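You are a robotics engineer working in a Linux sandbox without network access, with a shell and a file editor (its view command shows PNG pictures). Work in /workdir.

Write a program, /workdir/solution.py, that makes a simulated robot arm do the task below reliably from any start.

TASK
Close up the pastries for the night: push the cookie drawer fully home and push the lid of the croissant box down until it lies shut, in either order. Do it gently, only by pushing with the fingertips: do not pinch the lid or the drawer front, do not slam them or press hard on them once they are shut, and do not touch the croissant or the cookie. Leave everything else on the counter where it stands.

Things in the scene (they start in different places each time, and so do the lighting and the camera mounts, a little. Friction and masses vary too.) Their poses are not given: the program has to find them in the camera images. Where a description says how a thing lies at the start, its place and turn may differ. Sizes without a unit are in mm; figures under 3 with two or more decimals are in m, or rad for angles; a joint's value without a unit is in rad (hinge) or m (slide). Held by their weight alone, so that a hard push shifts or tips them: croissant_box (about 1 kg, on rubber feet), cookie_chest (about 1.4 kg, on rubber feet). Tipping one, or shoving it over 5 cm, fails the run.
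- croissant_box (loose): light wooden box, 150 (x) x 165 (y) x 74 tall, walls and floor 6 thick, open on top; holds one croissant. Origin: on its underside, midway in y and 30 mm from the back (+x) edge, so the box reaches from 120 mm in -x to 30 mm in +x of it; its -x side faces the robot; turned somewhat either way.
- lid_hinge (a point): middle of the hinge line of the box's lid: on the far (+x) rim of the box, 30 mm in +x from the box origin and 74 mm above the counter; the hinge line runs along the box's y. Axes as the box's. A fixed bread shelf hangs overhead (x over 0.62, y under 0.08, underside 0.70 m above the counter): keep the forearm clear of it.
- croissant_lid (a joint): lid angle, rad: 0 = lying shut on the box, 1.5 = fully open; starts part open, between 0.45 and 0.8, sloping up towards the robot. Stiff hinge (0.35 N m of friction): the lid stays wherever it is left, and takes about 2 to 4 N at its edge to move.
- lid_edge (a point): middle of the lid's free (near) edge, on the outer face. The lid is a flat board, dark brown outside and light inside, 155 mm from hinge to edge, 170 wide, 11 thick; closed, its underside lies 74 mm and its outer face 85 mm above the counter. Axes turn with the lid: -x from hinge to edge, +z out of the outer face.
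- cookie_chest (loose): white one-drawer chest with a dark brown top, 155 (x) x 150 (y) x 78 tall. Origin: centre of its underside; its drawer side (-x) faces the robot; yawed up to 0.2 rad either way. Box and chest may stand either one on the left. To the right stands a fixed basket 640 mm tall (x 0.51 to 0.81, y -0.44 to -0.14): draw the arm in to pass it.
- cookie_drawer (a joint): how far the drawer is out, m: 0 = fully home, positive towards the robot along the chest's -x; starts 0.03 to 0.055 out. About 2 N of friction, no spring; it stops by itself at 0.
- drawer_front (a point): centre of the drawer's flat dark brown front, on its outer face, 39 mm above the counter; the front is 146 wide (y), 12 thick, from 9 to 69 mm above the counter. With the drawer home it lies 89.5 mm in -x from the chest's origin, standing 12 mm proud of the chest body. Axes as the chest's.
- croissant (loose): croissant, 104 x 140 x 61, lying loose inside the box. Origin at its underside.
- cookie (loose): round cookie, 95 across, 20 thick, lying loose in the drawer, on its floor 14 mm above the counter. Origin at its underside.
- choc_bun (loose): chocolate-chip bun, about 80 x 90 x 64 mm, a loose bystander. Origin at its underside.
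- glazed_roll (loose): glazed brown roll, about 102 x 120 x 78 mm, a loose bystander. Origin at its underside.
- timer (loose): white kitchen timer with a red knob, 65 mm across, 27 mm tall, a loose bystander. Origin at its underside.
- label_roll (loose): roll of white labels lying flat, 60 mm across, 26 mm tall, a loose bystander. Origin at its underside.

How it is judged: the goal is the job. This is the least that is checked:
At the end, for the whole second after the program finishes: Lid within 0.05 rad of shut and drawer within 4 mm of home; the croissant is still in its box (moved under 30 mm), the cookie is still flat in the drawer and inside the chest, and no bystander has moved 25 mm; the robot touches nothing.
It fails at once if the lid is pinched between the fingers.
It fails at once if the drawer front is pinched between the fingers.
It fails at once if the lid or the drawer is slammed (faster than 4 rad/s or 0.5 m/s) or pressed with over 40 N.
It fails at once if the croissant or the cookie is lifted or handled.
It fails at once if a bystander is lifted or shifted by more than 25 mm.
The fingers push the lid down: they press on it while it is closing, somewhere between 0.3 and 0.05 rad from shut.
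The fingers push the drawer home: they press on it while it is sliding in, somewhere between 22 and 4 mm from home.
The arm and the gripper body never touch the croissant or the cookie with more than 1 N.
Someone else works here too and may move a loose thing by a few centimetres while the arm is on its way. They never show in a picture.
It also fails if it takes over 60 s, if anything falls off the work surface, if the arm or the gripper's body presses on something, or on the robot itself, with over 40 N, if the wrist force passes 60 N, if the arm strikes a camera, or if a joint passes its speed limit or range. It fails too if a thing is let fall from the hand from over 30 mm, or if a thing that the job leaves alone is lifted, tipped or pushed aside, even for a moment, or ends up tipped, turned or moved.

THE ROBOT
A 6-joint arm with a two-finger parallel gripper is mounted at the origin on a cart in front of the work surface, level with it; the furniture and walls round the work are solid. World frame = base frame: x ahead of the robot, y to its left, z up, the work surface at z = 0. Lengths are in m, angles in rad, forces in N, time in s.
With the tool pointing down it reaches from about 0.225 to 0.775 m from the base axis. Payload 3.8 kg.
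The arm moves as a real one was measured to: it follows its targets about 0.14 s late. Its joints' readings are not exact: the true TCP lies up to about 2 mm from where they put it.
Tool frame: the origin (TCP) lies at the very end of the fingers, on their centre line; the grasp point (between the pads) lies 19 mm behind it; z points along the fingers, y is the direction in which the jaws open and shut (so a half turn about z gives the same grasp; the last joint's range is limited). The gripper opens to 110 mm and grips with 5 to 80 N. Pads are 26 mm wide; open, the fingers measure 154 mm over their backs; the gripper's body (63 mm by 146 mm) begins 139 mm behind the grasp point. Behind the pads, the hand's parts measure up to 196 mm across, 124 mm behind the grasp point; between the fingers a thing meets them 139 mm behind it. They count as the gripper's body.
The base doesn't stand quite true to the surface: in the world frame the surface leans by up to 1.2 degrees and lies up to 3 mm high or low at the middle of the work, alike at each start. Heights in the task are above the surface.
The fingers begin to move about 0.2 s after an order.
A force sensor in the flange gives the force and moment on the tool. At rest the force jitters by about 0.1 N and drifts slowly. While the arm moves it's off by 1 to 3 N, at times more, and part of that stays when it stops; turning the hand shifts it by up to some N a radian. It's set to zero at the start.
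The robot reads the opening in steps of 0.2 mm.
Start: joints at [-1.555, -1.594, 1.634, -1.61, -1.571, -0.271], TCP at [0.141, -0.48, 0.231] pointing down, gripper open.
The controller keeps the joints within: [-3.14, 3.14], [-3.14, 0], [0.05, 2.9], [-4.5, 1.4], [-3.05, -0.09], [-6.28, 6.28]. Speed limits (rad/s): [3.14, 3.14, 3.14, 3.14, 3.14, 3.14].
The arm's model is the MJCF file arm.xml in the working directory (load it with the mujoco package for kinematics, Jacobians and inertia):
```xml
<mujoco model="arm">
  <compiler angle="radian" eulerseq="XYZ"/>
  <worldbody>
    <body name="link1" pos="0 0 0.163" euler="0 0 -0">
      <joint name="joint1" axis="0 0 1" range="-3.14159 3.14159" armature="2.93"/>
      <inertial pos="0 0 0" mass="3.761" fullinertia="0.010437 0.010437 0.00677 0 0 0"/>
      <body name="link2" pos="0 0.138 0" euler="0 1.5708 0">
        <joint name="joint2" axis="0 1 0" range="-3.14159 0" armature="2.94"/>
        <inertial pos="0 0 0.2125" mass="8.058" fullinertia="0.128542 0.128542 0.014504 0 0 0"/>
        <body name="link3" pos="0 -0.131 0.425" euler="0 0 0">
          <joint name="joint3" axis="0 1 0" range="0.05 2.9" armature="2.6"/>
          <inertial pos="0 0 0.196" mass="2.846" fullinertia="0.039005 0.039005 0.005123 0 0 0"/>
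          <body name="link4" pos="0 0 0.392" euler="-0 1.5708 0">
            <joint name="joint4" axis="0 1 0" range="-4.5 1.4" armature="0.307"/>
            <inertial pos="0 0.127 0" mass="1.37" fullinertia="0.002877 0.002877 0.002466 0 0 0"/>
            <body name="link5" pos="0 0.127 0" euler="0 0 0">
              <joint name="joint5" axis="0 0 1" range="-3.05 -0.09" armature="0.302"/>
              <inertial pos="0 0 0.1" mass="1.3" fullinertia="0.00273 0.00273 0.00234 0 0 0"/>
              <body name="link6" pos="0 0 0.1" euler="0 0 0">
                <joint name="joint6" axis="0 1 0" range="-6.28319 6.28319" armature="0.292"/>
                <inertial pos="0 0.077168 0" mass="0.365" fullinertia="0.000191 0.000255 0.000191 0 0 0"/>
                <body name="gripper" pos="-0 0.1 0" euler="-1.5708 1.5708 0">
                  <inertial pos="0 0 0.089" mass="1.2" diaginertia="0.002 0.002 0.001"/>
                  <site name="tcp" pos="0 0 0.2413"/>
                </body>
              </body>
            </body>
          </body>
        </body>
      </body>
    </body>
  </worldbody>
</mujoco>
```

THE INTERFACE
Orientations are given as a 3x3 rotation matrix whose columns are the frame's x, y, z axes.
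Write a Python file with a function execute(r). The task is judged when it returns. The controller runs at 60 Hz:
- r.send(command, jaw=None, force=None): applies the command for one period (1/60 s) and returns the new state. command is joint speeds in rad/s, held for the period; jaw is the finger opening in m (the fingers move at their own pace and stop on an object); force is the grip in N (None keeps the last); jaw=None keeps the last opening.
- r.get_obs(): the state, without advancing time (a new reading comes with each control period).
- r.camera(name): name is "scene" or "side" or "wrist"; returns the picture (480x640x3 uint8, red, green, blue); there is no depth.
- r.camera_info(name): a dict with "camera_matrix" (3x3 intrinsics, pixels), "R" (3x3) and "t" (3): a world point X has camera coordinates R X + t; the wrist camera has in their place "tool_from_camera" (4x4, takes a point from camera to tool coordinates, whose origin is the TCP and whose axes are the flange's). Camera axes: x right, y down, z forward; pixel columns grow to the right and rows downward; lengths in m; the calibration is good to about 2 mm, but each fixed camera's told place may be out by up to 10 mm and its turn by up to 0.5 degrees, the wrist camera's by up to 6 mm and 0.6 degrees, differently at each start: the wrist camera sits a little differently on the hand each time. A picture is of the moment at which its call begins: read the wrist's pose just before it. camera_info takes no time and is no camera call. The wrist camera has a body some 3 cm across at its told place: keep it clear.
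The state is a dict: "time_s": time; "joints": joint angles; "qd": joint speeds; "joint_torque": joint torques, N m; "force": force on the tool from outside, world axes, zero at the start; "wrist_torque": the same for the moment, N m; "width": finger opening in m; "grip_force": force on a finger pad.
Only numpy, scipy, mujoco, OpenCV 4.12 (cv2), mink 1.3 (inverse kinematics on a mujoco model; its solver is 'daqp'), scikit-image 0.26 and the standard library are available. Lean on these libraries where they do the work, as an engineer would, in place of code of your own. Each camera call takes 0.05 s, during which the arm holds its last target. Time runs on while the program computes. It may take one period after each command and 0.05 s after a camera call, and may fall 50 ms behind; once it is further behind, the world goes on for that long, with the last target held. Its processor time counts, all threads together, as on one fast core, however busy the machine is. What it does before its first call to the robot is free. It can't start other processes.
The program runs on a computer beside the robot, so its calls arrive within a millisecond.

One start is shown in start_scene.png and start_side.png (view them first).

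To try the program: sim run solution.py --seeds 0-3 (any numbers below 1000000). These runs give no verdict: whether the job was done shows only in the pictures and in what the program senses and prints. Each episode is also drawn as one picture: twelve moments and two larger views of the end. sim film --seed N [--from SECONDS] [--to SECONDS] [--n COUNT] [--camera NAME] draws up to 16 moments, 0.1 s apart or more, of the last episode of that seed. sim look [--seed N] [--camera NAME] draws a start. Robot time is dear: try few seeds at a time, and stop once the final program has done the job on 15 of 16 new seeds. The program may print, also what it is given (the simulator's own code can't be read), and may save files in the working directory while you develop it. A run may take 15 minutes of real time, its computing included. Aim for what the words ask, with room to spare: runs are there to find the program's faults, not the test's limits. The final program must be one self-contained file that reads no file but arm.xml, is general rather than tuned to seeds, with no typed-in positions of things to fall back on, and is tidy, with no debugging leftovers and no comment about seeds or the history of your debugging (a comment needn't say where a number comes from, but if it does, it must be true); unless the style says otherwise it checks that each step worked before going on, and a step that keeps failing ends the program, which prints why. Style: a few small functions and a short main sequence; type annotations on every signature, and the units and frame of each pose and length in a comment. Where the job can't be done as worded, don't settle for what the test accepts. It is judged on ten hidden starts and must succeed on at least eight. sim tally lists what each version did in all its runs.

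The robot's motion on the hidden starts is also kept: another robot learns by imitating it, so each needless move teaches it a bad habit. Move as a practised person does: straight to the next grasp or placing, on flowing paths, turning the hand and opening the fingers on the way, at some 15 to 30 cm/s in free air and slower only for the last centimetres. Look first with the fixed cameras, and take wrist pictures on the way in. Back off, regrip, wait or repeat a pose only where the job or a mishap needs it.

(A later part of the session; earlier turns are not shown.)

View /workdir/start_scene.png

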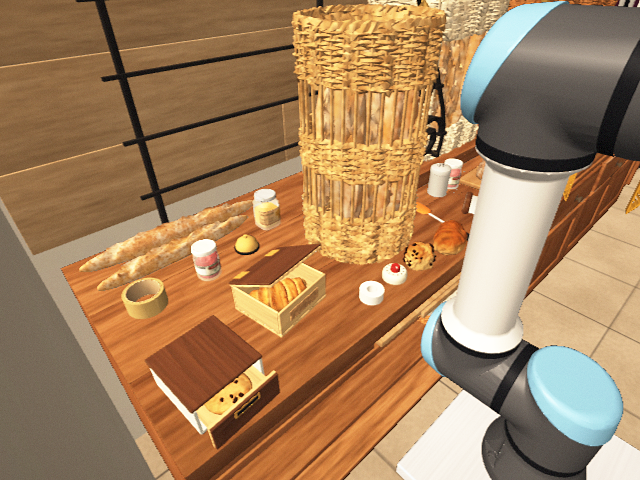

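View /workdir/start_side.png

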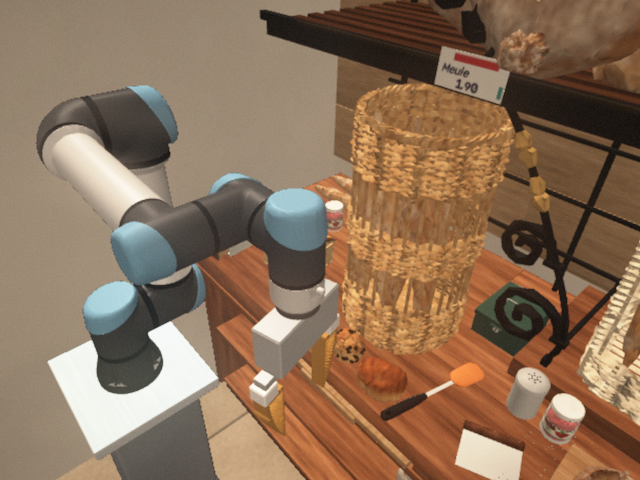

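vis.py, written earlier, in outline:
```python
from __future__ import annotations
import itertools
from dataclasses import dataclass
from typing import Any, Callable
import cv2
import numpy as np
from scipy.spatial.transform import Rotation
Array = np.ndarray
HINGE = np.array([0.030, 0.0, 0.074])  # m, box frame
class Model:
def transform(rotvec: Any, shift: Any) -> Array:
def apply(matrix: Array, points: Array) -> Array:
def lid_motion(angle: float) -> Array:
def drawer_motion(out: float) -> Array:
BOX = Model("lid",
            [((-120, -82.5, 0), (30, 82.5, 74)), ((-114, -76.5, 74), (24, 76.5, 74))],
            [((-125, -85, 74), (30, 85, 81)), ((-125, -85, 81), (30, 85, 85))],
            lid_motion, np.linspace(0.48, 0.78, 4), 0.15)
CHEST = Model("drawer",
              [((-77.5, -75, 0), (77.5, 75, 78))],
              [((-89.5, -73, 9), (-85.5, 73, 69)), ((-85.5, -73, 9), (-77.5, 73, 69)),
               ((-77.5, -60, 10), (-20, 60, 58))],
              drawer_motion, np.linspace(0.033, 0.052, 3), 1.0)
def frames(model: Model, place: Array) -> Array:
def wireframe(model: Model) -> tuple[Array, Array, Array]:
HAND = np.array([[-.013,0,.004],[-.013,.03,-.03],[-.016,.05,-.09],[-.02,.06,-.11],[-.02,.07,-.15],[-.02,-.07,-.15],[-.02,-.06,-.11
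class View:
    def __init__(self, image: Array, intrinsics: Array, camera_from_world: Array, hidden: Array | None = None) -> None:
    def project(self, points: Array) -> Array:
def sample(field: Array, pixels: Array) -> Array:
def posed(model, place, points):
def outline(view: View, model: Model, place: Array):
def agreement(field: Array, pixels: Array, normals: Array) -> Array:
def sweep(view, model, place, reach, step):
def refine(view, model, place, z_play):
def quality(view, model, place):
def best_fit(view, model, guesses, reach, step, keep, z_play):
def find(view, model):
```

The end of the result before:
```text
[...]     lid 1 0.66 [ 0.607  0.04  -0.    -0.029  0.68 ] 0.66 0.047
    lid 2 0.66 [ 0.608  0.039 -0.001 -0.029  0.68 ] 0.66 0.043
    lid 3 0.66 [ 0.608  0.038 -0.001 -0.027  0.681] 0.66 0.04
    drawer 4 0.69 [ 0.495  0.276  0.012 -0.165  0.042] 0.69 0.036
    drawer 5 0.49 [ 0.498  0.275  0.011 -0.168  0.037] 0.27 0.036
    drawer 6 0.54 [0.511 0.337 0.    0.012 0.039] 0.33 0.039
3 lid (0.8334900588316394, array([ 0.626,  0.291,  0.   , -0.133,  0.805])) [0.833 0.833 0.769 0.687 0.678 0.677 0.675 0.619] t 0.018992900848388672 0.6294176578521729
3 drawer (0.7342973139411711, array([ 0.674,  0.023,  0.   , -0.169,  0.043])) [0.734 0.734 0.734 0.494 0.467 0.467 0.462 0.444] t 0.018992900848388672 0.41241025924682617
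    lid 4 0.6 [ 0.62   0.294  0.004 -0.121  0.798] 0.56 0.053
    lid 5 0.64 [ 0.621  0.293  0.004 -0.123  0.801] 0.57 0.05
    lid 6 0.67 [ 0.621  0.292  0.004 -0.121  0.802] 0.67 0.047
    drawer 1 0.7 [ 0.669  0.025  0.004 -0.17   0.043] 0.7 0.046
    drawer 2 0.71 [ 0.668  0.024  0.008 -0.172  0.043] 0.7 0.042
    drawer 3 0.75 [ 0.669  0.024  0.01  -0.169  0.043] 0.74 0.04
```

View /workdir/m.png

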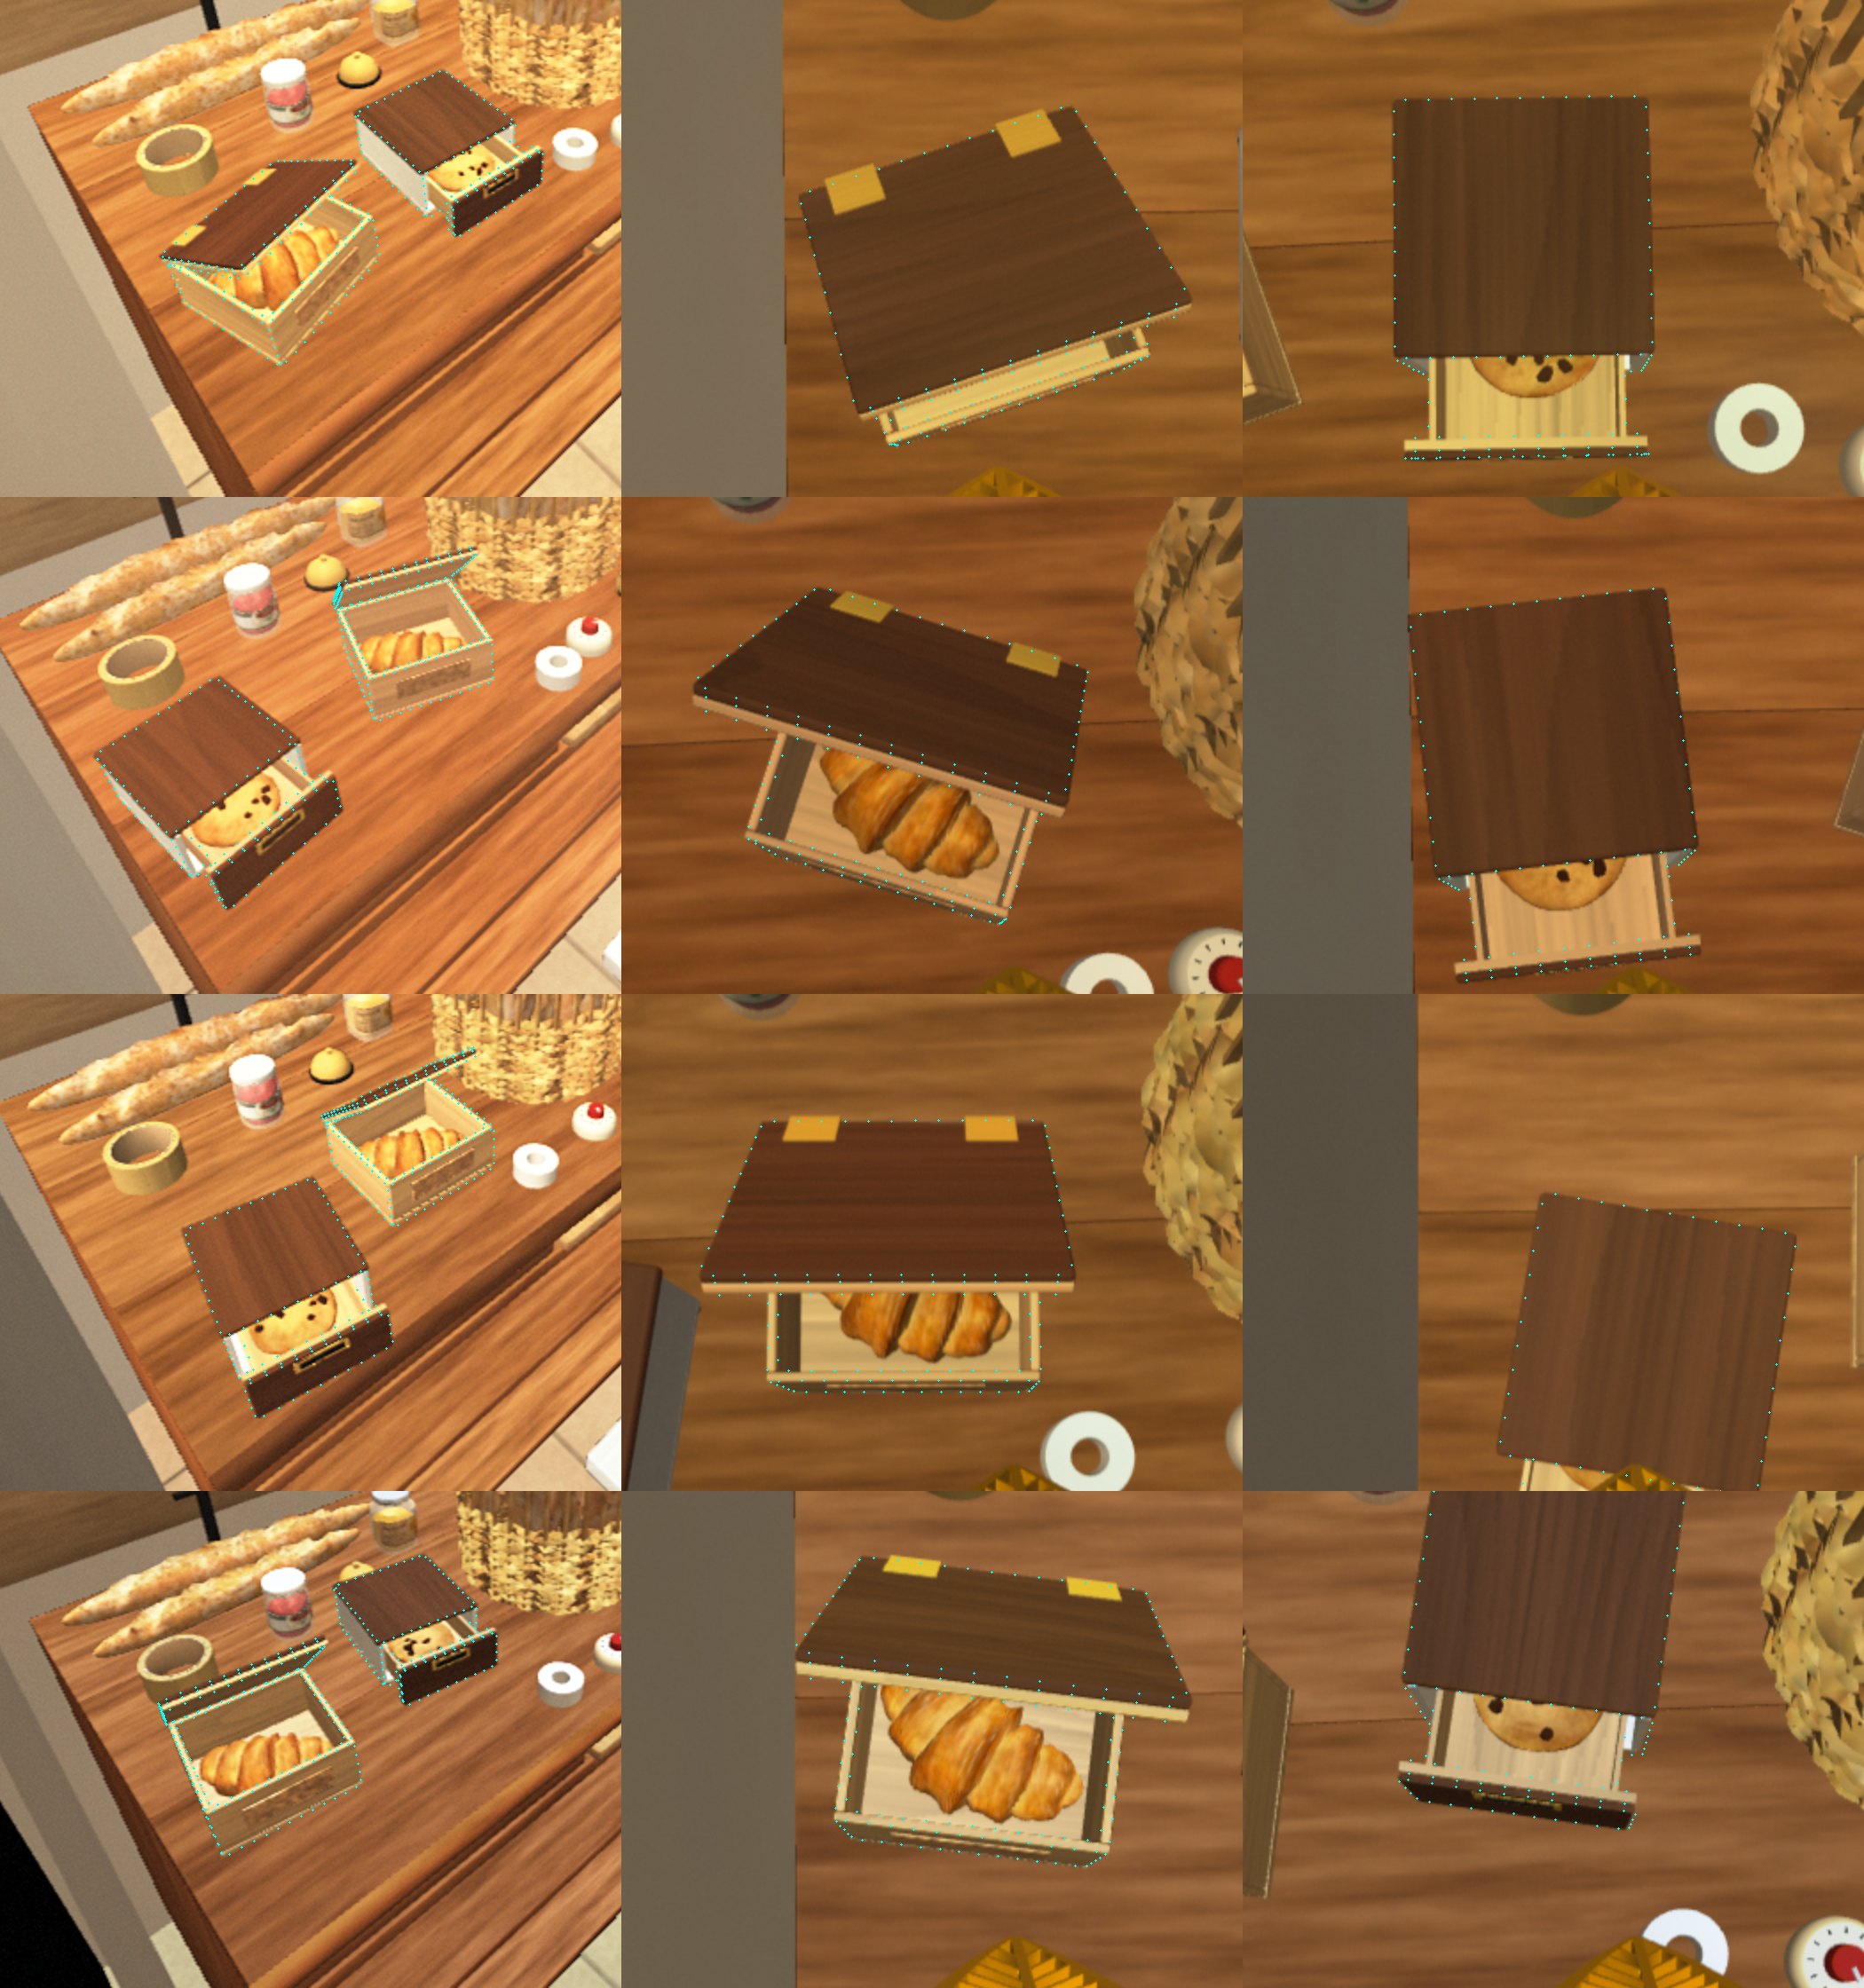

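```bash
cd /workdir; cat > t2.py <<'E'
import pickle,numpy as np
from vis import *
np.set_printoptions(precision=3,suppress=True,linewidth=150)
def mk(s):
    X=np.eye(4);X[:3,:3]=s[4];X[:3,3]=s[5]
    hid=np.array([[345,255],[430,320],[560,400],[560,480],[170,480],[170,400],[260,320]]) if s[0]=='wrist' else None
    return View(s[2],s[3],X,hid)
D={'lid':[],'drawer':[]}
for k in range(4):
    S=pickle.load(open(f'data/p{k}.pkl','rb'))[0];v=mk(S[0])
    for m in(BOX,CHEST):
        p=find(v,m)[0][1];D[m.name].append((v,p,.3))
        for j in((1,2) if p[1]<.15 else (4,)):
            w=mk(S[j]);D[m.name].append((w,track(w,m,p)[0][1],2))
def ev(m):
    m.wire=wireframe(m);R=[refine(v,m,p,z) for v,p,z in D[m.name]]
    return np.mean([r[0] for r in R]),np.mean([r[1][2] for r in R if abs(r[1][2])>3e-4])
def chest(a):
    ox,oy,th,sp,tw,tz=a
    CHEST.body=[((-77.5,-75,0),(77.5,75,78-th)),((-77.5-ox,-75-oy,78-th),(77.5+ox,75+oy,78))]
    CHEST.mover=[((-89.5,-73,9),(-89.5+sp,73,69)),((-89.5+sp,-73,9),(-77.5,73,69)),((-77.5,-tw,10),(-20,tw,tz))];return CHEST
def box(a):
    s,w,b=a
    BOX.mover=[((-125,-w,74),(30+b,w,s)),((-125,-85,s),(30+b,85,85))];return BOX
for f,a in((chest,[2,2,4,4,60,58]),(box,[81,85,0])):
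    for it in range(2):
        for i in range(len(a)):
            c=[(ev(f(a[:i]+[a[i]+d]+a[i+1:])),a[i]+d) for d in(-3,-2,-1,0,1,2,3)];a[i]=max(c)[1]
            if it:print(i,[(x[1],round(x[0][0],3)) for x in c])
    print(a,ev(f(a)))
E
OMP_NUM_THREADS=1 python t2.py
```

```text
0 [(-2, np.float64(0.682)), (-1, np.float64(0.734)), (0, np.float64(0.784)), (1, np.float64(0.793)), (2, np.float64(0.784)), (3, np.float64(0.755)), (4, np.float64(0.735))]
1 [(-1, np.float64(0.652)), (0, np.float64(0.706)), (1, np.float64(0.761)), (2, np.float64(0.793)), (3, np.float64(0.795)), (4, np.float64(0.766)), (5, np.float64(0.72))]
2 [(-1, np.float64(0.717)), (0, np.float64(0.704)), (1, np.float64(0.773)), (2, np.float64(0.795)), (3, np.float64(0.793)), (4, np.float64(0.789)), (5, np.float64(0.785))]
3 [(4, np.float64(0.788)), (5, np.float64(0.792)), (6, np.float64(0.793)), (7, np.float64(0.795)), (8, np.float64(0.777)), (9, np.float64(0.758)), (10, np.float64(0.726))]
4 [(58, np.float64(0.782)), (59, np.float64(0.772)), (60, np.float64(0.781)), (61, np.float64(0.795)), (62, np.float64(0.793)), (63, np.float64(0.783)), (64, np.float64(0.76))]
5 [(52, np.float64(0.793)), (53, np.float64(0.794)), (54, np.float64(0.794)), (55, np.float64(0.795)), (56, np.float64(0.794)), (57, np.float64(0.794)), (58, np.float64(0.79))]
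[1, 3, 2, 7, 61, 55] (np.float64(0.7945195757244783), np.float64(0.004935151453499386))
0 [(76, np.float64(0.683)), (77, np.float64(0.675)), (78, np.float64(0.722)), (79, np.float64(0.745)), (80, np.float64(0.744)), (81, np.float64(0.715)), (82, np.float64(0.701))]
1 [(81, np.float64(0.742)), (82, np.float64(0.743)), (83, np.float64(0.745)), (84, np.float64(0.745)), (85, np.float64(0.721)), (86, np.float64(0.741)), (87, np.float64(0.74))]
2 [(-3, np.float64(0.745)), (-2, np.float64(0.745)), (-1, np.float64(0.745)), (0, np.float64(0.745)), (1, np.float64(0.744)), (2, np.float64(0.743)), (3, np.float64(0.741))]
[79, 84, 0] (np.float64(0.7453309729677197), np.float64(0.0012739681778033893))
```

```bash
cd /workdir; cat > solution.py <<'E'
"""Close up the pastries: push the croissant box's lid shut, then push the cookie drawer home.

Both containers are found by fitting block models to the edges in the scene picture, and found
again in wrist pictures on the way in. Each push is made with the tips of the shut fingers, ends
when the stop is felt, and is checked in a wrist picture on the way out.

Units are m, rad, s and N, and the frame is the world's, unless a comment says otherwise.
  place: [x, y, z, yaw, opening] of a container: its origin, its turn about the vertical and its
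         joint value (lid: rad, drawer: m).
  pose:  [x, y, z, yaw, lean] of the hand: the TCP, the heading of the hand's camera side, and
         how far the fingers point that way from straight down.
"""
import itertools
from collections import deque
from typing import Any, Callable, NamedTuple

import cv2
import mink
import mujoco
import numpy as np
from scipy.interpolate import CubicHermiteSpline, PchipInterpolator
from scipy.spatial.transform import Rotation

Array = np.ndarray

PERIOD = 1 / 60                             # s
CRUISE, NEAR, PUSH = 0.28, 0.15, 0.08       # m/s: in free air, close to a thing, pushing it
CREEP = 0.014                               # m/s, while feeling for the stop
ACCELERATION = 0.6                          # m/s^2
CREEP_ZONE, OVERTRAVEL = 0.009, 0.016       # m before and past the expected stop
STOP_FORCE, BUMP_FORCE = 3.5, 10.0          # N of sudden rise: the stop, an unexpected obstacle
POSE_METRIC = np.array([1, 1, 1, 0.12, 0.12])  # m of path per m or rad of pose
MIN_MATCH = 0.5                             # least edge agreement of a trusted fit, 0 to 1
ATTEMPTS = 3

TIP_HALF_WIDTH = 0.013                      # m, along tool x
HAND_LANE = (0.0, 0.33)                     # m, TCP y that keeps the hand off basket and wall
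BASKET_CORNER = np.array([0.51, -0.14])     # m, x and y of the basket's near left corner
HINGE = np.array([0.030, 0.0, 0.074])       # m, box frame
LID_EDGE = np.array([-0.125, 0.0, 0.085])   # m, box frame, lid shut
LID_SPOT = np.array([-0.087, 0.0, 0.085])   # m, box frame, lid shut: where the fingers press
DRAWER_SPOT = np.array([-0.0895, 0.0, 0.045])  # m, chest frame, drawer home: where they press
HAND_OUTLINE = np.array(                    # m, tool frame: what the shut hand hides from its camera
    [[-0.013, y, z] for y, z in [(-0.06, -0.16), (-0.06, -0.11), (-0.04, -0.07), (0, 0.008),
                                 (0.04, -0.07), (0.06, -0.11), (0.06, -0.16)]])


class StepFailed(Exception):
    """A step did not work; the message says why."""


# ---------------------------------------------------------------------------- geometry

def transform(rotvec: Any, shift: Any) -> Array:
    """4x4 transform from a rotation vector (rad) and a shift (m)."""
    matrix = np.eye(4)
    matrix[:3, :3], matrix[:3, 3] = cv2.Rodrigues(np.array(rotvec, float))[0], shift
    return matrix


def apply(matrix: Array, points: Array) -> Array:
    """Points (m) taken through a 4x4 transform or a 3x4 projection."""
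    return points @ matrix[:3, :3].T + matrix[:3, 3]


def hand_rotation(yaw: float, lean: float) -> Array:
    """World-from-tool rotation of a pose's yaw and lean (rad)."""
    return Rotation.from_euler("ZY", [yaw, np.pi - lean]).as_matrix()


class Model:
    """A container made of blocks, each (low corner, high corner) in mm in its own frame, shut."""

    def __init__(self, name: str, body: list, mover: list, motion: Callable[[float], Array],
                 lever: float, openings: tuple, shut_within: float) -> None:
        self.name = name                # of the moving part
        self.blocks = [np.array(body) / 1000, np.array(mover) / 1000]  # m
        self.motion = motion            # opening -> 4x4 move of the mover, own frame
        self.lever = lever              # m that the pressed spot moves per unit of opening
        self.openings = openings        # openings tried in a search of the whole counter
        self.shut_within = shut_within  # largest seen opening that counts as shut
        rows = []
        for part, blocks in enumerate(self.blocks):
            for block in blocks:
                for axis, corner in itertools.product(range(3), itertools.product(*block.T)):
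                    length, along = block[1, axis] - corner[axis], np.eye(3)[axis]
                    count = round(length / 0.018) if length > 0.02 else 0
                    rows += [[*(corner + along * length * (k + 0.5) / count), *along, part]
                             for k in range(count)]
        rows = np.unique(np.round(rows, 5), axis=0)
        # Points along the blocks' edges (m, own frame), the edges' directions, and which move.
        self.points, self.along, self.moves = rows[:, :3], rows[:, 3:6], rows[:, 6:] > 0

    def frames(self, place: Array) -> Array:
        """World-from-own 4x4 transforms of the body and of the mover."""
        body = transform([0, 0, place[3]], place[:3])
        return np.array([body, body @ self.motion(place[4])])

    def edge_points(self, place: Array, slide: float = 0.0) -> Array:
        """The edge points (m, world), each slid along its edge by `slide` m."""
        body, mover = self.frames(place)
        points = self.points + slide * self.along
        return np.where(self.moves, apply(mover, points), apply(body, points))


BOX = Model(
    "lid",
    body=[((-120, -82.5, 0), (30, 82.5, 74)), ((-114, -76.5, 74), (24, 76.5, 74))],
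    mover=[((-125, -85, 74), (30, 85, 79.5)), ((-125, -85, 79.5), (30, 85, 85))],
    motion=lambda angle: transform([0, angle, 0], HINGE) @ transform([0, 0, 0], -HINGE),
    lever=HINGE[0] - LID_SPOT[0], openings=(0.5, 0.625, 0.75), shut_within=0.035)
CHEST = Model(
    "drawer",
    body=[((-77.5, -75, 0), (77.5, 75, 75)), ((-79, -77.5, 75), (79, 77.5, 78))],
    mover=[((-89.5, -73, 9), (-83.5, 73, 69)), ((-83.5, -73, 9), (-77.5, 73, 69)),
           ((-77.5, -61.5, 10), (-20, 61.5, 55))],
    motion=lambda out: transform([0, 0, 0], [-out, 0, 0]),
    lever=1.0, openings=(0.036, 0.049), shut_within=0.003)


# ---------------------------------------------------------------------------- vision

class View:
    """A calibrated picture, reduced to the strength and direction of its edges."""

    def __init__(self, image: Array, intrinsics: Array, camera_from_world: Array,
                 hidden: Array | None = None) -> None:
        """`hidden` is the outline (m, world) of something that blocks the view."""
        self.matrix = intrinsics @ camera_from_world[:3]
        self.eye = np.linalg.inv(camera_from_world)[:3, 3]  # m, world
        self.clear = np.ones(image.shape[:2], np.float32)
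        if hidden is not None:
            cv2.fillPoly(self.clear, [self.project(hidden).astype(np.int32)], 0)
        shade = cv2.LUT(cv2.GaussianBlur(image, (3, 3), 0.7), np.log(np.arange(20, 276, dtype=np.float32)))
        gx, gy = cv2.Sobel(shade, -1, 1, 0, scale=1 / 8), cv2.Sobel(shade, -1, 0, 1, scale=1 / 8)
        xx, yy, xy = (cv2.transform(product, np.ones((1, 3)) / 3) for product in (gx * gx, gy * gy, gx * gy))
        gain = self.clear / (xx + yy + 0.04 ** 2)
        self.strength = np.sqrt(xx + yy)
        self.edges = cv2.merge([(xx - yy) * gain, 2 * xy * gain])  # cos and sin of twice the direction
        self.wide_edges = cv2.GaussianBlur(self.edges, (11, 11), 2.2)

    def project(self, points: Array) -> Array:
        """Pixels of points (m, world)."""
        uvw = apply(self.matrix, points)
        return uvw[..., :2] / uvw[..., 2:]


class Fit(NamedTuple):
    match: float  # agreement of the model's edges with the picture's, 0 to 1
    place: Array


def sample(field: Array, pixels: Array) -> Array:
    """An image's values at a 2-D array of pixels; zero outside it."""
    return cv2.remap(field, pixels.astype(np.float32), None, cv2.INTER_LINEAR)


def agreement(edges: Array, pixels: Array, normals: Array) -> Array:
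    """For each normal's row of pixels: 1 on an edge with that normal, -1 on one crossing it."""
    cos, sin = normals.T[:, :, None].astype(np.float32)
    value = sample(edges, pixels)
    return value[..., 0] * (cos * cos - sin * sin) + value[..., 1] * (2 * cos * sin)


def outline(view: View, model: Model, place: Array) -> tuple[Array, Array, Array]:
    """Which edge points the model does not hide itself, their image normals and their weights."""
    points = model.edge_points(place)
    seen = np.ones(len(points), bool)
    for frame, blocks in zip(np.linalg.inv(model.frames(place)), model.blocks):
        start = apply(frame, points)
        cuts = (blocks[:, :, None] - start) / (apply(frame, view.eye) - start + 1e-9)
        enter, leave = cuts.min(1).max(-1), cuts.max(1).min(-1)
        seen &= (leave - np.maximum(enter, 0) < 0.002).all(0)
    tangents = (view.project(model.edge_points(place, 0.001)) - view.project(points))[seen]
    lengths = np.linalg.norm(tangents, axis=1)
    return seen, tangents[:, ::-1] * [1, -1] / lengths[:, None], lengths / lengths.sum()


def sweep(view: View, model: Model, place: Array, reach: float, step: float) -> Fit:
    """The best of a grid of shifts along the counter, `step` m apart and up to `reach` m."""
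    seen, normals, weights = outline(view, model, place)
    line = np.arange(-reach, reach + step / 2, step)
    shifts = np.stack(np.meshgrid(line, line, 0), -1).reshape(-1, 3)
    u, v, w = (apply(view.matrix, model.edge_points(place)[seen]).T.astype(np.float32)[:, :, None]
               + (view.matrix[:, :3] @ shifts.T).astype(np.float32)[:, None])
    scores = weights @ agreement(view.wide_edges, cv2.merge([u / w, v / w]), normals)
    return Fit(scores.max(), place + np.r_[shifts[scores.argmax()], 0, 0])


def refine(view: View, model: Model, place: Array, level_weight: float) -> Fit:
    """Pull the model onto the nearest edges; `level_weight` (pixels per mm) holds it to z = 0."""
    nudges = np.diag([0.001, 0.001, 0.001, 0.01, 0.001 / model.lever])  # each about 1 mm
    damping = np.diag([0.2, 0.2, level_weight, 0.2, 0.2])
    seen, normals, weights = outline(view, model, place)
    for radius in (5, 4, 3, 2, 1.5, 1.5):  # pixels
        pixels, *nudged = (view.project(model.edge_points(p)[seen]) for p in [place, *(place + nudges)])
        offsets = np.linspace(-2 * radius, 2 * radius, 25)
        probes = pixels[:, None] + offsets[:, None] * normals[:, None]
        strength = sample(view.strength, probes)
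        ridge = (strength >= np.roll(strength, 1, 1)) & (strength >= np.roll(strength, -1, 1))
        votes = (np.maximum(agreement(view.edges, probes, normals), 0) ** 2
                 * ridge * np.exp(-0.5 * (offsets / radius) ** 2))
        trust = np.sqrt(votes.max(1) * weights * len(weights))
        slopes = ((np.array(nudged) - pixels) * normals).sum(-1).T
        wanted = np.r_[offsets[votes.argmax(1)] * trust, 0, 0, -1000 * place[2] * level_weight, 0, 0]
        place = place + nudges @ np.linalg.lstsq(np.vstack([slopes * trust[:, None], damping]), wanted)[0]
    seen, normals, weights = outline(view, model, place)
    pixels = view.project(model.edge_points(place)[seen])[:, None]
    in_view = weights @ sample(view.clear, pixels)[:, 0]
    return Fit(weights @ agreement(view.edges, pixels, normals)[:, 0] / max(in_view, 0.5), place)


def best(fits: Any, count: int) -> list[Fit]:
    return sorted(fits, key=lambda fit: -fit.match)[:count]


def find(view: View, model: Model) -> Fit:
    """Search the counter between the basket and the wall for a container."""
    tiles = itertools.product((0.51, 0.67), (0.0, 0.16, 0.32), np.linspace(-0.42, 0.42, 7), model.openings)
    coarse = (sweep(view, model, np.array([x, y, 0, yaw, opening]), 0.08, 0.01) for x, y, yaw, opening in tiles)
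    return best((refine(view, model, fit.place, 3.0) for fit in best(coarse, 10)), 1)[0]


def track(view: View, model: Model, guesses: list[Array]) -> Fit:
    """Find a container again within some centimetres of the guessed places."""
    coarse = (sweep(view, model, guess, 0.06, 0.005) for guess in guesses)
    return best((refine(view, model, fit.place, 0.5) for fit in best(coarse, 3)), 1)[0]


# ---------------------------------------------------------------------------- the arm

class Arm:
    """Moves the hand along smooth paths, feels the wrist force and takes calibrated pictures."""

    def __init__(self, robot: Any) -> None:
        model = mujoco.MjModel.from_xml_path("arm.xml")
        self.robot, self.state = robot, robot.get_obs()
        self.target = mink.Configuration(model, self.state["joints"])
        self.sensed = mink.Configuration(model)
        self.task = mink.FrameTask("tcp", "site", position_cost=1.0, orientation_cost=0.3)
        self.limits = [mink.ConfigurationLimit(model),
                       mink.VelocityLimit(model, {f"joint{k}": 2.0 for k in range(1, 7)})]
        self.pose, self.velocity = self.sensed_pose(), np.zeros(5)  # as commanded; per s
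        self.forces = deque([self.state["force"]] * 45, maxlen=45)  # N, world, the last 0.75 s

    def tool(self) -> Array:
        """World-from-tool 4x4 transform, from the joint readings."""
        self.sensed.update(self.robot.get_obs()["joints"])
        return self.sensed.get_transform_frame_to_world("tcp", "site").as_matrix()

    def sensed_pose(self) -> Array:
        tool = self.tool()
        return np.r_[tool[:3, 3], np.arctan2(-tool[1, 0], -tool[0, 0]), np.arcsin(-tool[2, 0])]

    def force_rise(self) -> Array:
        """The force (N, world) less its recent level, which removes the sensor's wander."""
        forces = np.array(self.forces)
        return forces[-3:].mean(0) - np.median(forces[:-10], axis=0)

    def step(self, pose: Array) -> None:
        """Command a pose for one period, with the fingers shut."""
        rotation = mink.SO3.from_matrix(hand_rotation(*pose[3:]))
        self.task.set_target(mink.SE3.from_rotation_and_translation(rotation, pose[:3]))
        speeds = mink.solve_ik(self.target, [self.task], PERIOD, "daqp", 1e-6, limits=self.limits)
        self.target.integrate_inplace(speeds, PERIOD)
        self.state = self.robot.send(speeds, jaw=0.0, force=20.0)
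        self.forces.append(self.state["force"])
        self.pose, self.velocity = pose, (pose - self.pose) / PERIOD

    def follow(self, poses: list[Array], speed: float, end_speed: float, onward: Array | None = None,
               stop: Callable[[], bool] | None = None) -> bool:
        """Flow through the poses (speeds in m/s), ending headed for the pose `onward`, if given.

        Returns True if `stop` ended the move; without one, a bump fails the step.
        """
        knots = np.array([self.pose, *poses] + ([] if onward is None else [onward]))
        marks = np.r_[0, np.cumsum(np.linalg.norm(np.diff(knots, axis=0) * POSE_METRIC, axis=1) + 1e-6)]
        tangents = PchipInterpolator(marks, knots)(marks, 1)
        pace = np.linalg.norm(self.velocity * POSE_METRIC)
        if pace > 2 * CREEP:
            tangents[0] = self.velocity / pace
        dense = CubicHermiteSpline(marks, knots, tangents)(np.linspace(0, marks[len(poses)], 200))
        arc = np.r_[0, np.cumsum(np.linalg.norm(np.diff(dense, axis=0) * POSE_METRIC, axis=1))]
        done, change = 0.0, ACCELERATION * PERIOD
        while arc[-1] - done > max(end_speed * PERIOD / 2, 1e-4):
            braking = np.sqrt(end_speed ** 2 + 1.6 * ACCELERATION * (arc[-1] - done))
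            pace = np.clip(min(speed, braking), pace - 2 * change, pace + change)
            done += pace * PERIOD
            self.step(np.array([np.interp(done, arc, column) for column in dense.T]))
            if stop is not None and stop():
                return True
            if stop is None and np.linalg.norm(self.force_rise()) > BUMP_FORCE:
                raise StepFailed("the hand bumped into something")
        return False

    def yield_up(self) -> None:
        """Drop the lead that the target has over the arm, so that the hand presses no further."""
        self.step(self.sensed_pose())
        self.velocity = np.zeros(5)

    def scene_view(self) -> View:
        info = self.robot.camera_info("scene")
        camera_from_world = np.vstack([np.column_stack([info["R"], info["t"]]), [0, 0, 0, 1]])
        return View(self.robot.camera("scene"), info["camera_matrix"], camera_from_world)

    def wrist_view(self) -> View:
        info, tool = self.robot.camera_info("wrist"), self.tool()
        return View(self.robot.camera("wrist"), info["camera_matrix"],
                    np.linalg.inv(tool @ info["tool_from_camera"]), apply(tool, HAND_OUTLINE))


# ---------------------------------------------------------------------------- the job

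def press_pose(model: Model, place: Array, opening: float, back: float = 0.0, up: float = 0.0) -> Array:
    """The pose that touches the mover at `opening`, moved `back` m towards the robot and `up` m."""
    spot = LID_SPOT if model is BOX else DRAWER_SPOT
    shut = apply(model.frames(place)[0], spot)
    aside = np.clip(np.clip(shut[1], *HAND_LANE) - shut[1], -0.035, 0.035)
    # The hand stands straighter near the base, where leaning would fold the arm too tightly.
    lean = np.interp(np.hypot(*shut[:2]), [0.38, 0.50], [0.10, 0.25])
    body, mover = model.frames(np.r_[place[:4], opening])
    # The lid is met by the fingertips' near corner, the drawer by their far corner.
    corner = hand_rotation(place[3], lean)[:, 0] * TIP_HALF_WIDTH * (1 if model is BOX else -1)
    tcp = apply(mover, spot + [0, aside, 0]) - corner - back * body[:3, 0] + [0, 0, up]
    return np.r_[tcp, place[3], lean]


def way_in(model: Model, place: Array) -> list[Array]:
    """Two poses from which the wrist camera looks, and the pose from which the push starts."""
    opening = place[4]
    if model is BOX:
        offsets = [(opening, 0.11, 0.085), (opening, 0.03, 0.06), (opening + 0.1, 0.0, 0.004)]
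    else:
        offsets = [(opening, 0.075, 0.115), (opening, 0.055, 0.045), (opening, 0.015, 0.0)]
    return [press_pose(model, place, *offset) for offset in offsets]


def trusted(fit: Fit, model: Model) -> Array:
    if fit.match < MIN_MATCH:
        raise StepFailed(f"cannot make out the {model.name} (edge match {fit.match:.2f})")
    return fit.place


def approach(arm: Arm, model: Model, place: Array, via: list[Array]) -> None:
    """Fly to the start of the push, updating `place` from wrist pictures in case it was moved."""
    for leg, (speed, end_speed) in enumerate([(CRUISE, 0.2), (0.2, NEAR)]):
        poses = way_in(model, place)
        arm.follow((via if leg == 0 else []) + [poses[leg]], speed, end_speed, poses[leg + 1])
        guesses = [place + [0, 0, 0, turn, 0] for turn in (-0.16, -0.08, 0, 0.08, 0.16)]
        place[:] = trusted(track(arm.wrist_view(), model, guesses), model)
    if arm.state["width"] > 0.005:
        raise StepFailed("the fingers did not shut")
    arm.follow([way_in(model, place)[2]], NEAR, PUSH, press_pose(model, place, place[4] - 0.01 / model.lever))


def push(arm: Arm, model: Model, place: Array) -> None:
    """Push the mover along its own path, creeping the last millimetres until the stop is felt."""
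    slow, limit = CREEP_ZONE / model.lever, -OVERTRAVEL / model.lever
    stroke = [press_pose(model, place, opening) for opening in np.linspace(max(place[4], slow), slow, 5)]
    shut, beyond = press_pose(model, place, 0.0), press_pose(model, place, limit)
    against = (shut - beyond)[:3] / np.linalg.norm((shut - beyond)[:3])
    felt = (arm.follow(stroke[1:], PUSH, CREEP, shut, lambda: arm.force_rise() @ against > BUMP_FORCE)
            or arm.follow([shut, beyond], CREEP, CREEP, None, lambda: arm.force_rise() @ against > STOP_FORCE))
    arm.yield_up()
    if not felt:
        raise StepFailed(f"felt no stop behind the {model.name}")


def leave_and_check(arm: Arm, model: Model, place: Array, onward: Array | None) -> None:
    """Lift off, headed for the pose `onward` or to rest, and see that the mover lies shut."""
    offsets = [(0.0, 0.015), (0.05, 0.06)] if model is BOX else [(0.015, 0.003), (0.045, 0.06)]
    poses = [press_pose(model, place, 0.0, *offset) for offset in offsets]
    arm.follow(poses, NEAR, 0.0 if onward is None else NEAR, onward, lambda: False)
    guesses = [np.r_[place[:4], opening] for opening in np.linspace(0, place[4], 5)]
    place[:] = trusted(track(arm.wrist_view(), model, guesses), model)
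    if place[4] > model.shut_within:
        raise StepFailed(f"the {model.name} is still open by {place[4]:.3f}")


def execute(r: Any) -> None:
    arm = Arm(r)
    view = arm.scene_view()
    box, chest = (trusted(find(view, model), model) for model in (BOX, CHEST))
    first = way_in(BOX, box)[0]
    via = np.r_[BASKET_CORNER - [0.17, 0.03], first[2], 0.3 * arm.pose[3] + 0.7 * first[3], 0.7 * first[4]]
    approach(arm, BOX, box, [via])
    push(arm, BOX, box)
    leave_and_check(arm, BOX, box, way_in(CHEST, chest)[0])
    approach(arm, CHEST, chest, [])
    push(arm, CHEST, chest)
    leave_and_check(arm, CHEST, chest, None)
E
cat > devtail.py <<'E'

# ---- development logging
import pickle as _pk, time as _tm, os as _os
_exec, _track, _find, _View = execute, track, find, View
_L = dict(steps=[], fits=[])
class View(_View):
    def __init__(s, *a):
        s.t0=_tm.process_time(); s.args=a; super().__init__(*a)
def _wrap(f):
    def g(view, model, *a):
        fit=f(view, model, *a); dt=_tm.process_time()-view.t0
        t=_L['steps'][-1][0] if _L['steps'] else 0
        _L['fits'].append((t,view.args,model.name,a,tuple(fit)))
        print(f"{t:5.2f} {f.__name__} {model.name} m={fit.match:.2f} {np.round(fit.place,4).tolist()} cpu={dt:.3f}")
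        return fit
    return g
track, find = _wrap(_track), _wrap(_find)
_step=Arm.step
def _st(s,pose):
    _step(s,pose); _L['steps'].append(np.r_[s.state['time_s'],pose,s.sensed_pose(),s.state['force'],s.force_rise(),s.state['joints']])
Arm.step=_st
def execute(r):
    try: _exec(r)
    finally:
        k=int(abs(r.camera_info('scene')['t'][0])*1e6)
        print('log',k); _pk.dump(_L,open(f'data/r{k}.pkl','wb'))
E
cat > fake.py <<'E'
# offline kinematic dry run + vision timing
import pickle,numpy as np,time
import solution as s
np.set_printoptions(precision=3,suppress=True,linewidth=150)
for k in range(4):
    S=pickle.load(open(f'data/p{k}.pkl','rb'))[0][0];X=np.eye(4);X[:3,:3]=S[4];X[:3,3]=S[5]
    t=time.time();v=s.View(S[2],S[3],X)
    print([s.find(v,m) for m in(s.BOX,s.CHEST)],time.time()-t)
E
OMP_NUM_THREADS=1 python fake.py; cat solution.py devtail.py > dev.py; sim run dev.py --seeds 1-2
```

```text
[Fit(match=np.float64(0.6992956823316734), place=array([ 0.593,  0.309, -0.   ,  0.293,  0.459])), Fit(match=np.float64(0.7624941779626965), place=array([ 0.589,  0.036, -0.   , -0.034,  0.046]))] 0.38193750381469727
[Fit(match=np.float64(0.7849324921634043), place=array([ 0.604,  0.01 , -0.   , -0.373,  0.788])), Fit(match=np.float64(0.7927940455104281), place=array([0.572, 0.323, 0.   , 0.086, 0.05 ]))] 0.44147276878356934
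[Fit(match=np.float64(0.7578271950836424), place=array([ 0.603,  0.048, -0.   , -0.049,  0.69 ])), Fit(match=np.float64(0.762648143217244), place=array([ 0.497,  0.284,  0.   , -0.187,  0.043]))] 0.4328887462615967
[Fit(match=np.float64(0.7745439871890386), place=array([ 0.626,  0.291,  0.   , -0.138,  0.781])), Fit(match=np.float64(0.8215879240320471), place=array([ 0.675,  0.023, -0.   , -0.171,  0.045]))] 0.5720276832580566
seed 1: ran (12.98 s, 0.35 s of it while the program computed)
  peaks (forces smoothed over 0.04 s; joint_speed as a share of its limit): {'wrist_N': 7.51, 'joint_speed': 0.28}
  printed:
     0.00 find lid m=0.70 [0.5933, 0.3088, -0.0, 0.2928, 0.4588] cpu=0.232
     0.00 find drawer m=0.76 [0.5887, 0.0359, -0.0001, -0.0343, 0.0463] cpu=0.440
     3.65 track lid m=0.60 [0.581, 0.3175, 0.0044, 0.3298, 0.46] cpu=0.036
     4.10 track lid m=0.71 [0.5813, 0.3158, 0.005, 0.3326, 0.4573] cpu=0.056
     6.92 track lid m=0.71 [0.5814, 0.3161, 0.0044, 0.3264, 0.0206] cpu=0.032
     7.98 track drawer m=0.81 [0.5862, 0.0428, 0.0018, -0.0199, 0.0495] cpu=0.036
     8.47 track drawer m=0.77 [0.5859, 0.043, 0.0014, -0.0171, 0.0494] cpu=0.048
    11.63 track drawer m=0.88 [0.5878, 0.0416, 0.001, -0.0158, 0.0014] cpu=0.044
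    log 357169
seed 2: ran (13.13 s, 0.43 s of it while the program computed)
  peaks (forces smoothed over 0.04 s; joint_speed as a share of its limit): {'wrist_N': 7.54, 'joint_speed': 0.34}
  printed:
     0.00 find lid m=0.76 [0.6031, 0.0479, -0.0, -0.0495, 0.6901] cpu=0.336
     0.00 find drawer m=0.76 [0.4969, 0.2837, 0.0, -0.1872, 0.0429] cpu=0.516
     3.05 track lid m=0.67 [0.609, 0.0397, -0.0018, -0.025, 0.6868] cpu=0.032
     3.60 track lid m=0.65 [0.6082, 0.0373, -0.0015, -0.0235, 0.6893] cpu=0.052
     6.65 track lid m=0.73 [0.6071, 0.0385, 0.0001, -0.0268, -0.0071] cpu=0.032
     8.15 track drawer m=0.75 [0.4969, 0.2792, 0.004, -0.1639, 0.0451] cpu=0.036
     8.60 track drawer m=0.76 [0.4979, 0.2786, 0.0028, -0.1657, 0.0448] cpu=0.055
    11.78 track drawer m=0.86 [0.4985, 0.2781, 0.004, -0.1657, 0.0014] cpu=0.044
    log 320765
seed 1 drawn, picture: /workdir/pics/film_7_1.png
seed 2 drawn, picture: /workdir/pics/film_7_2.png
2 run
```

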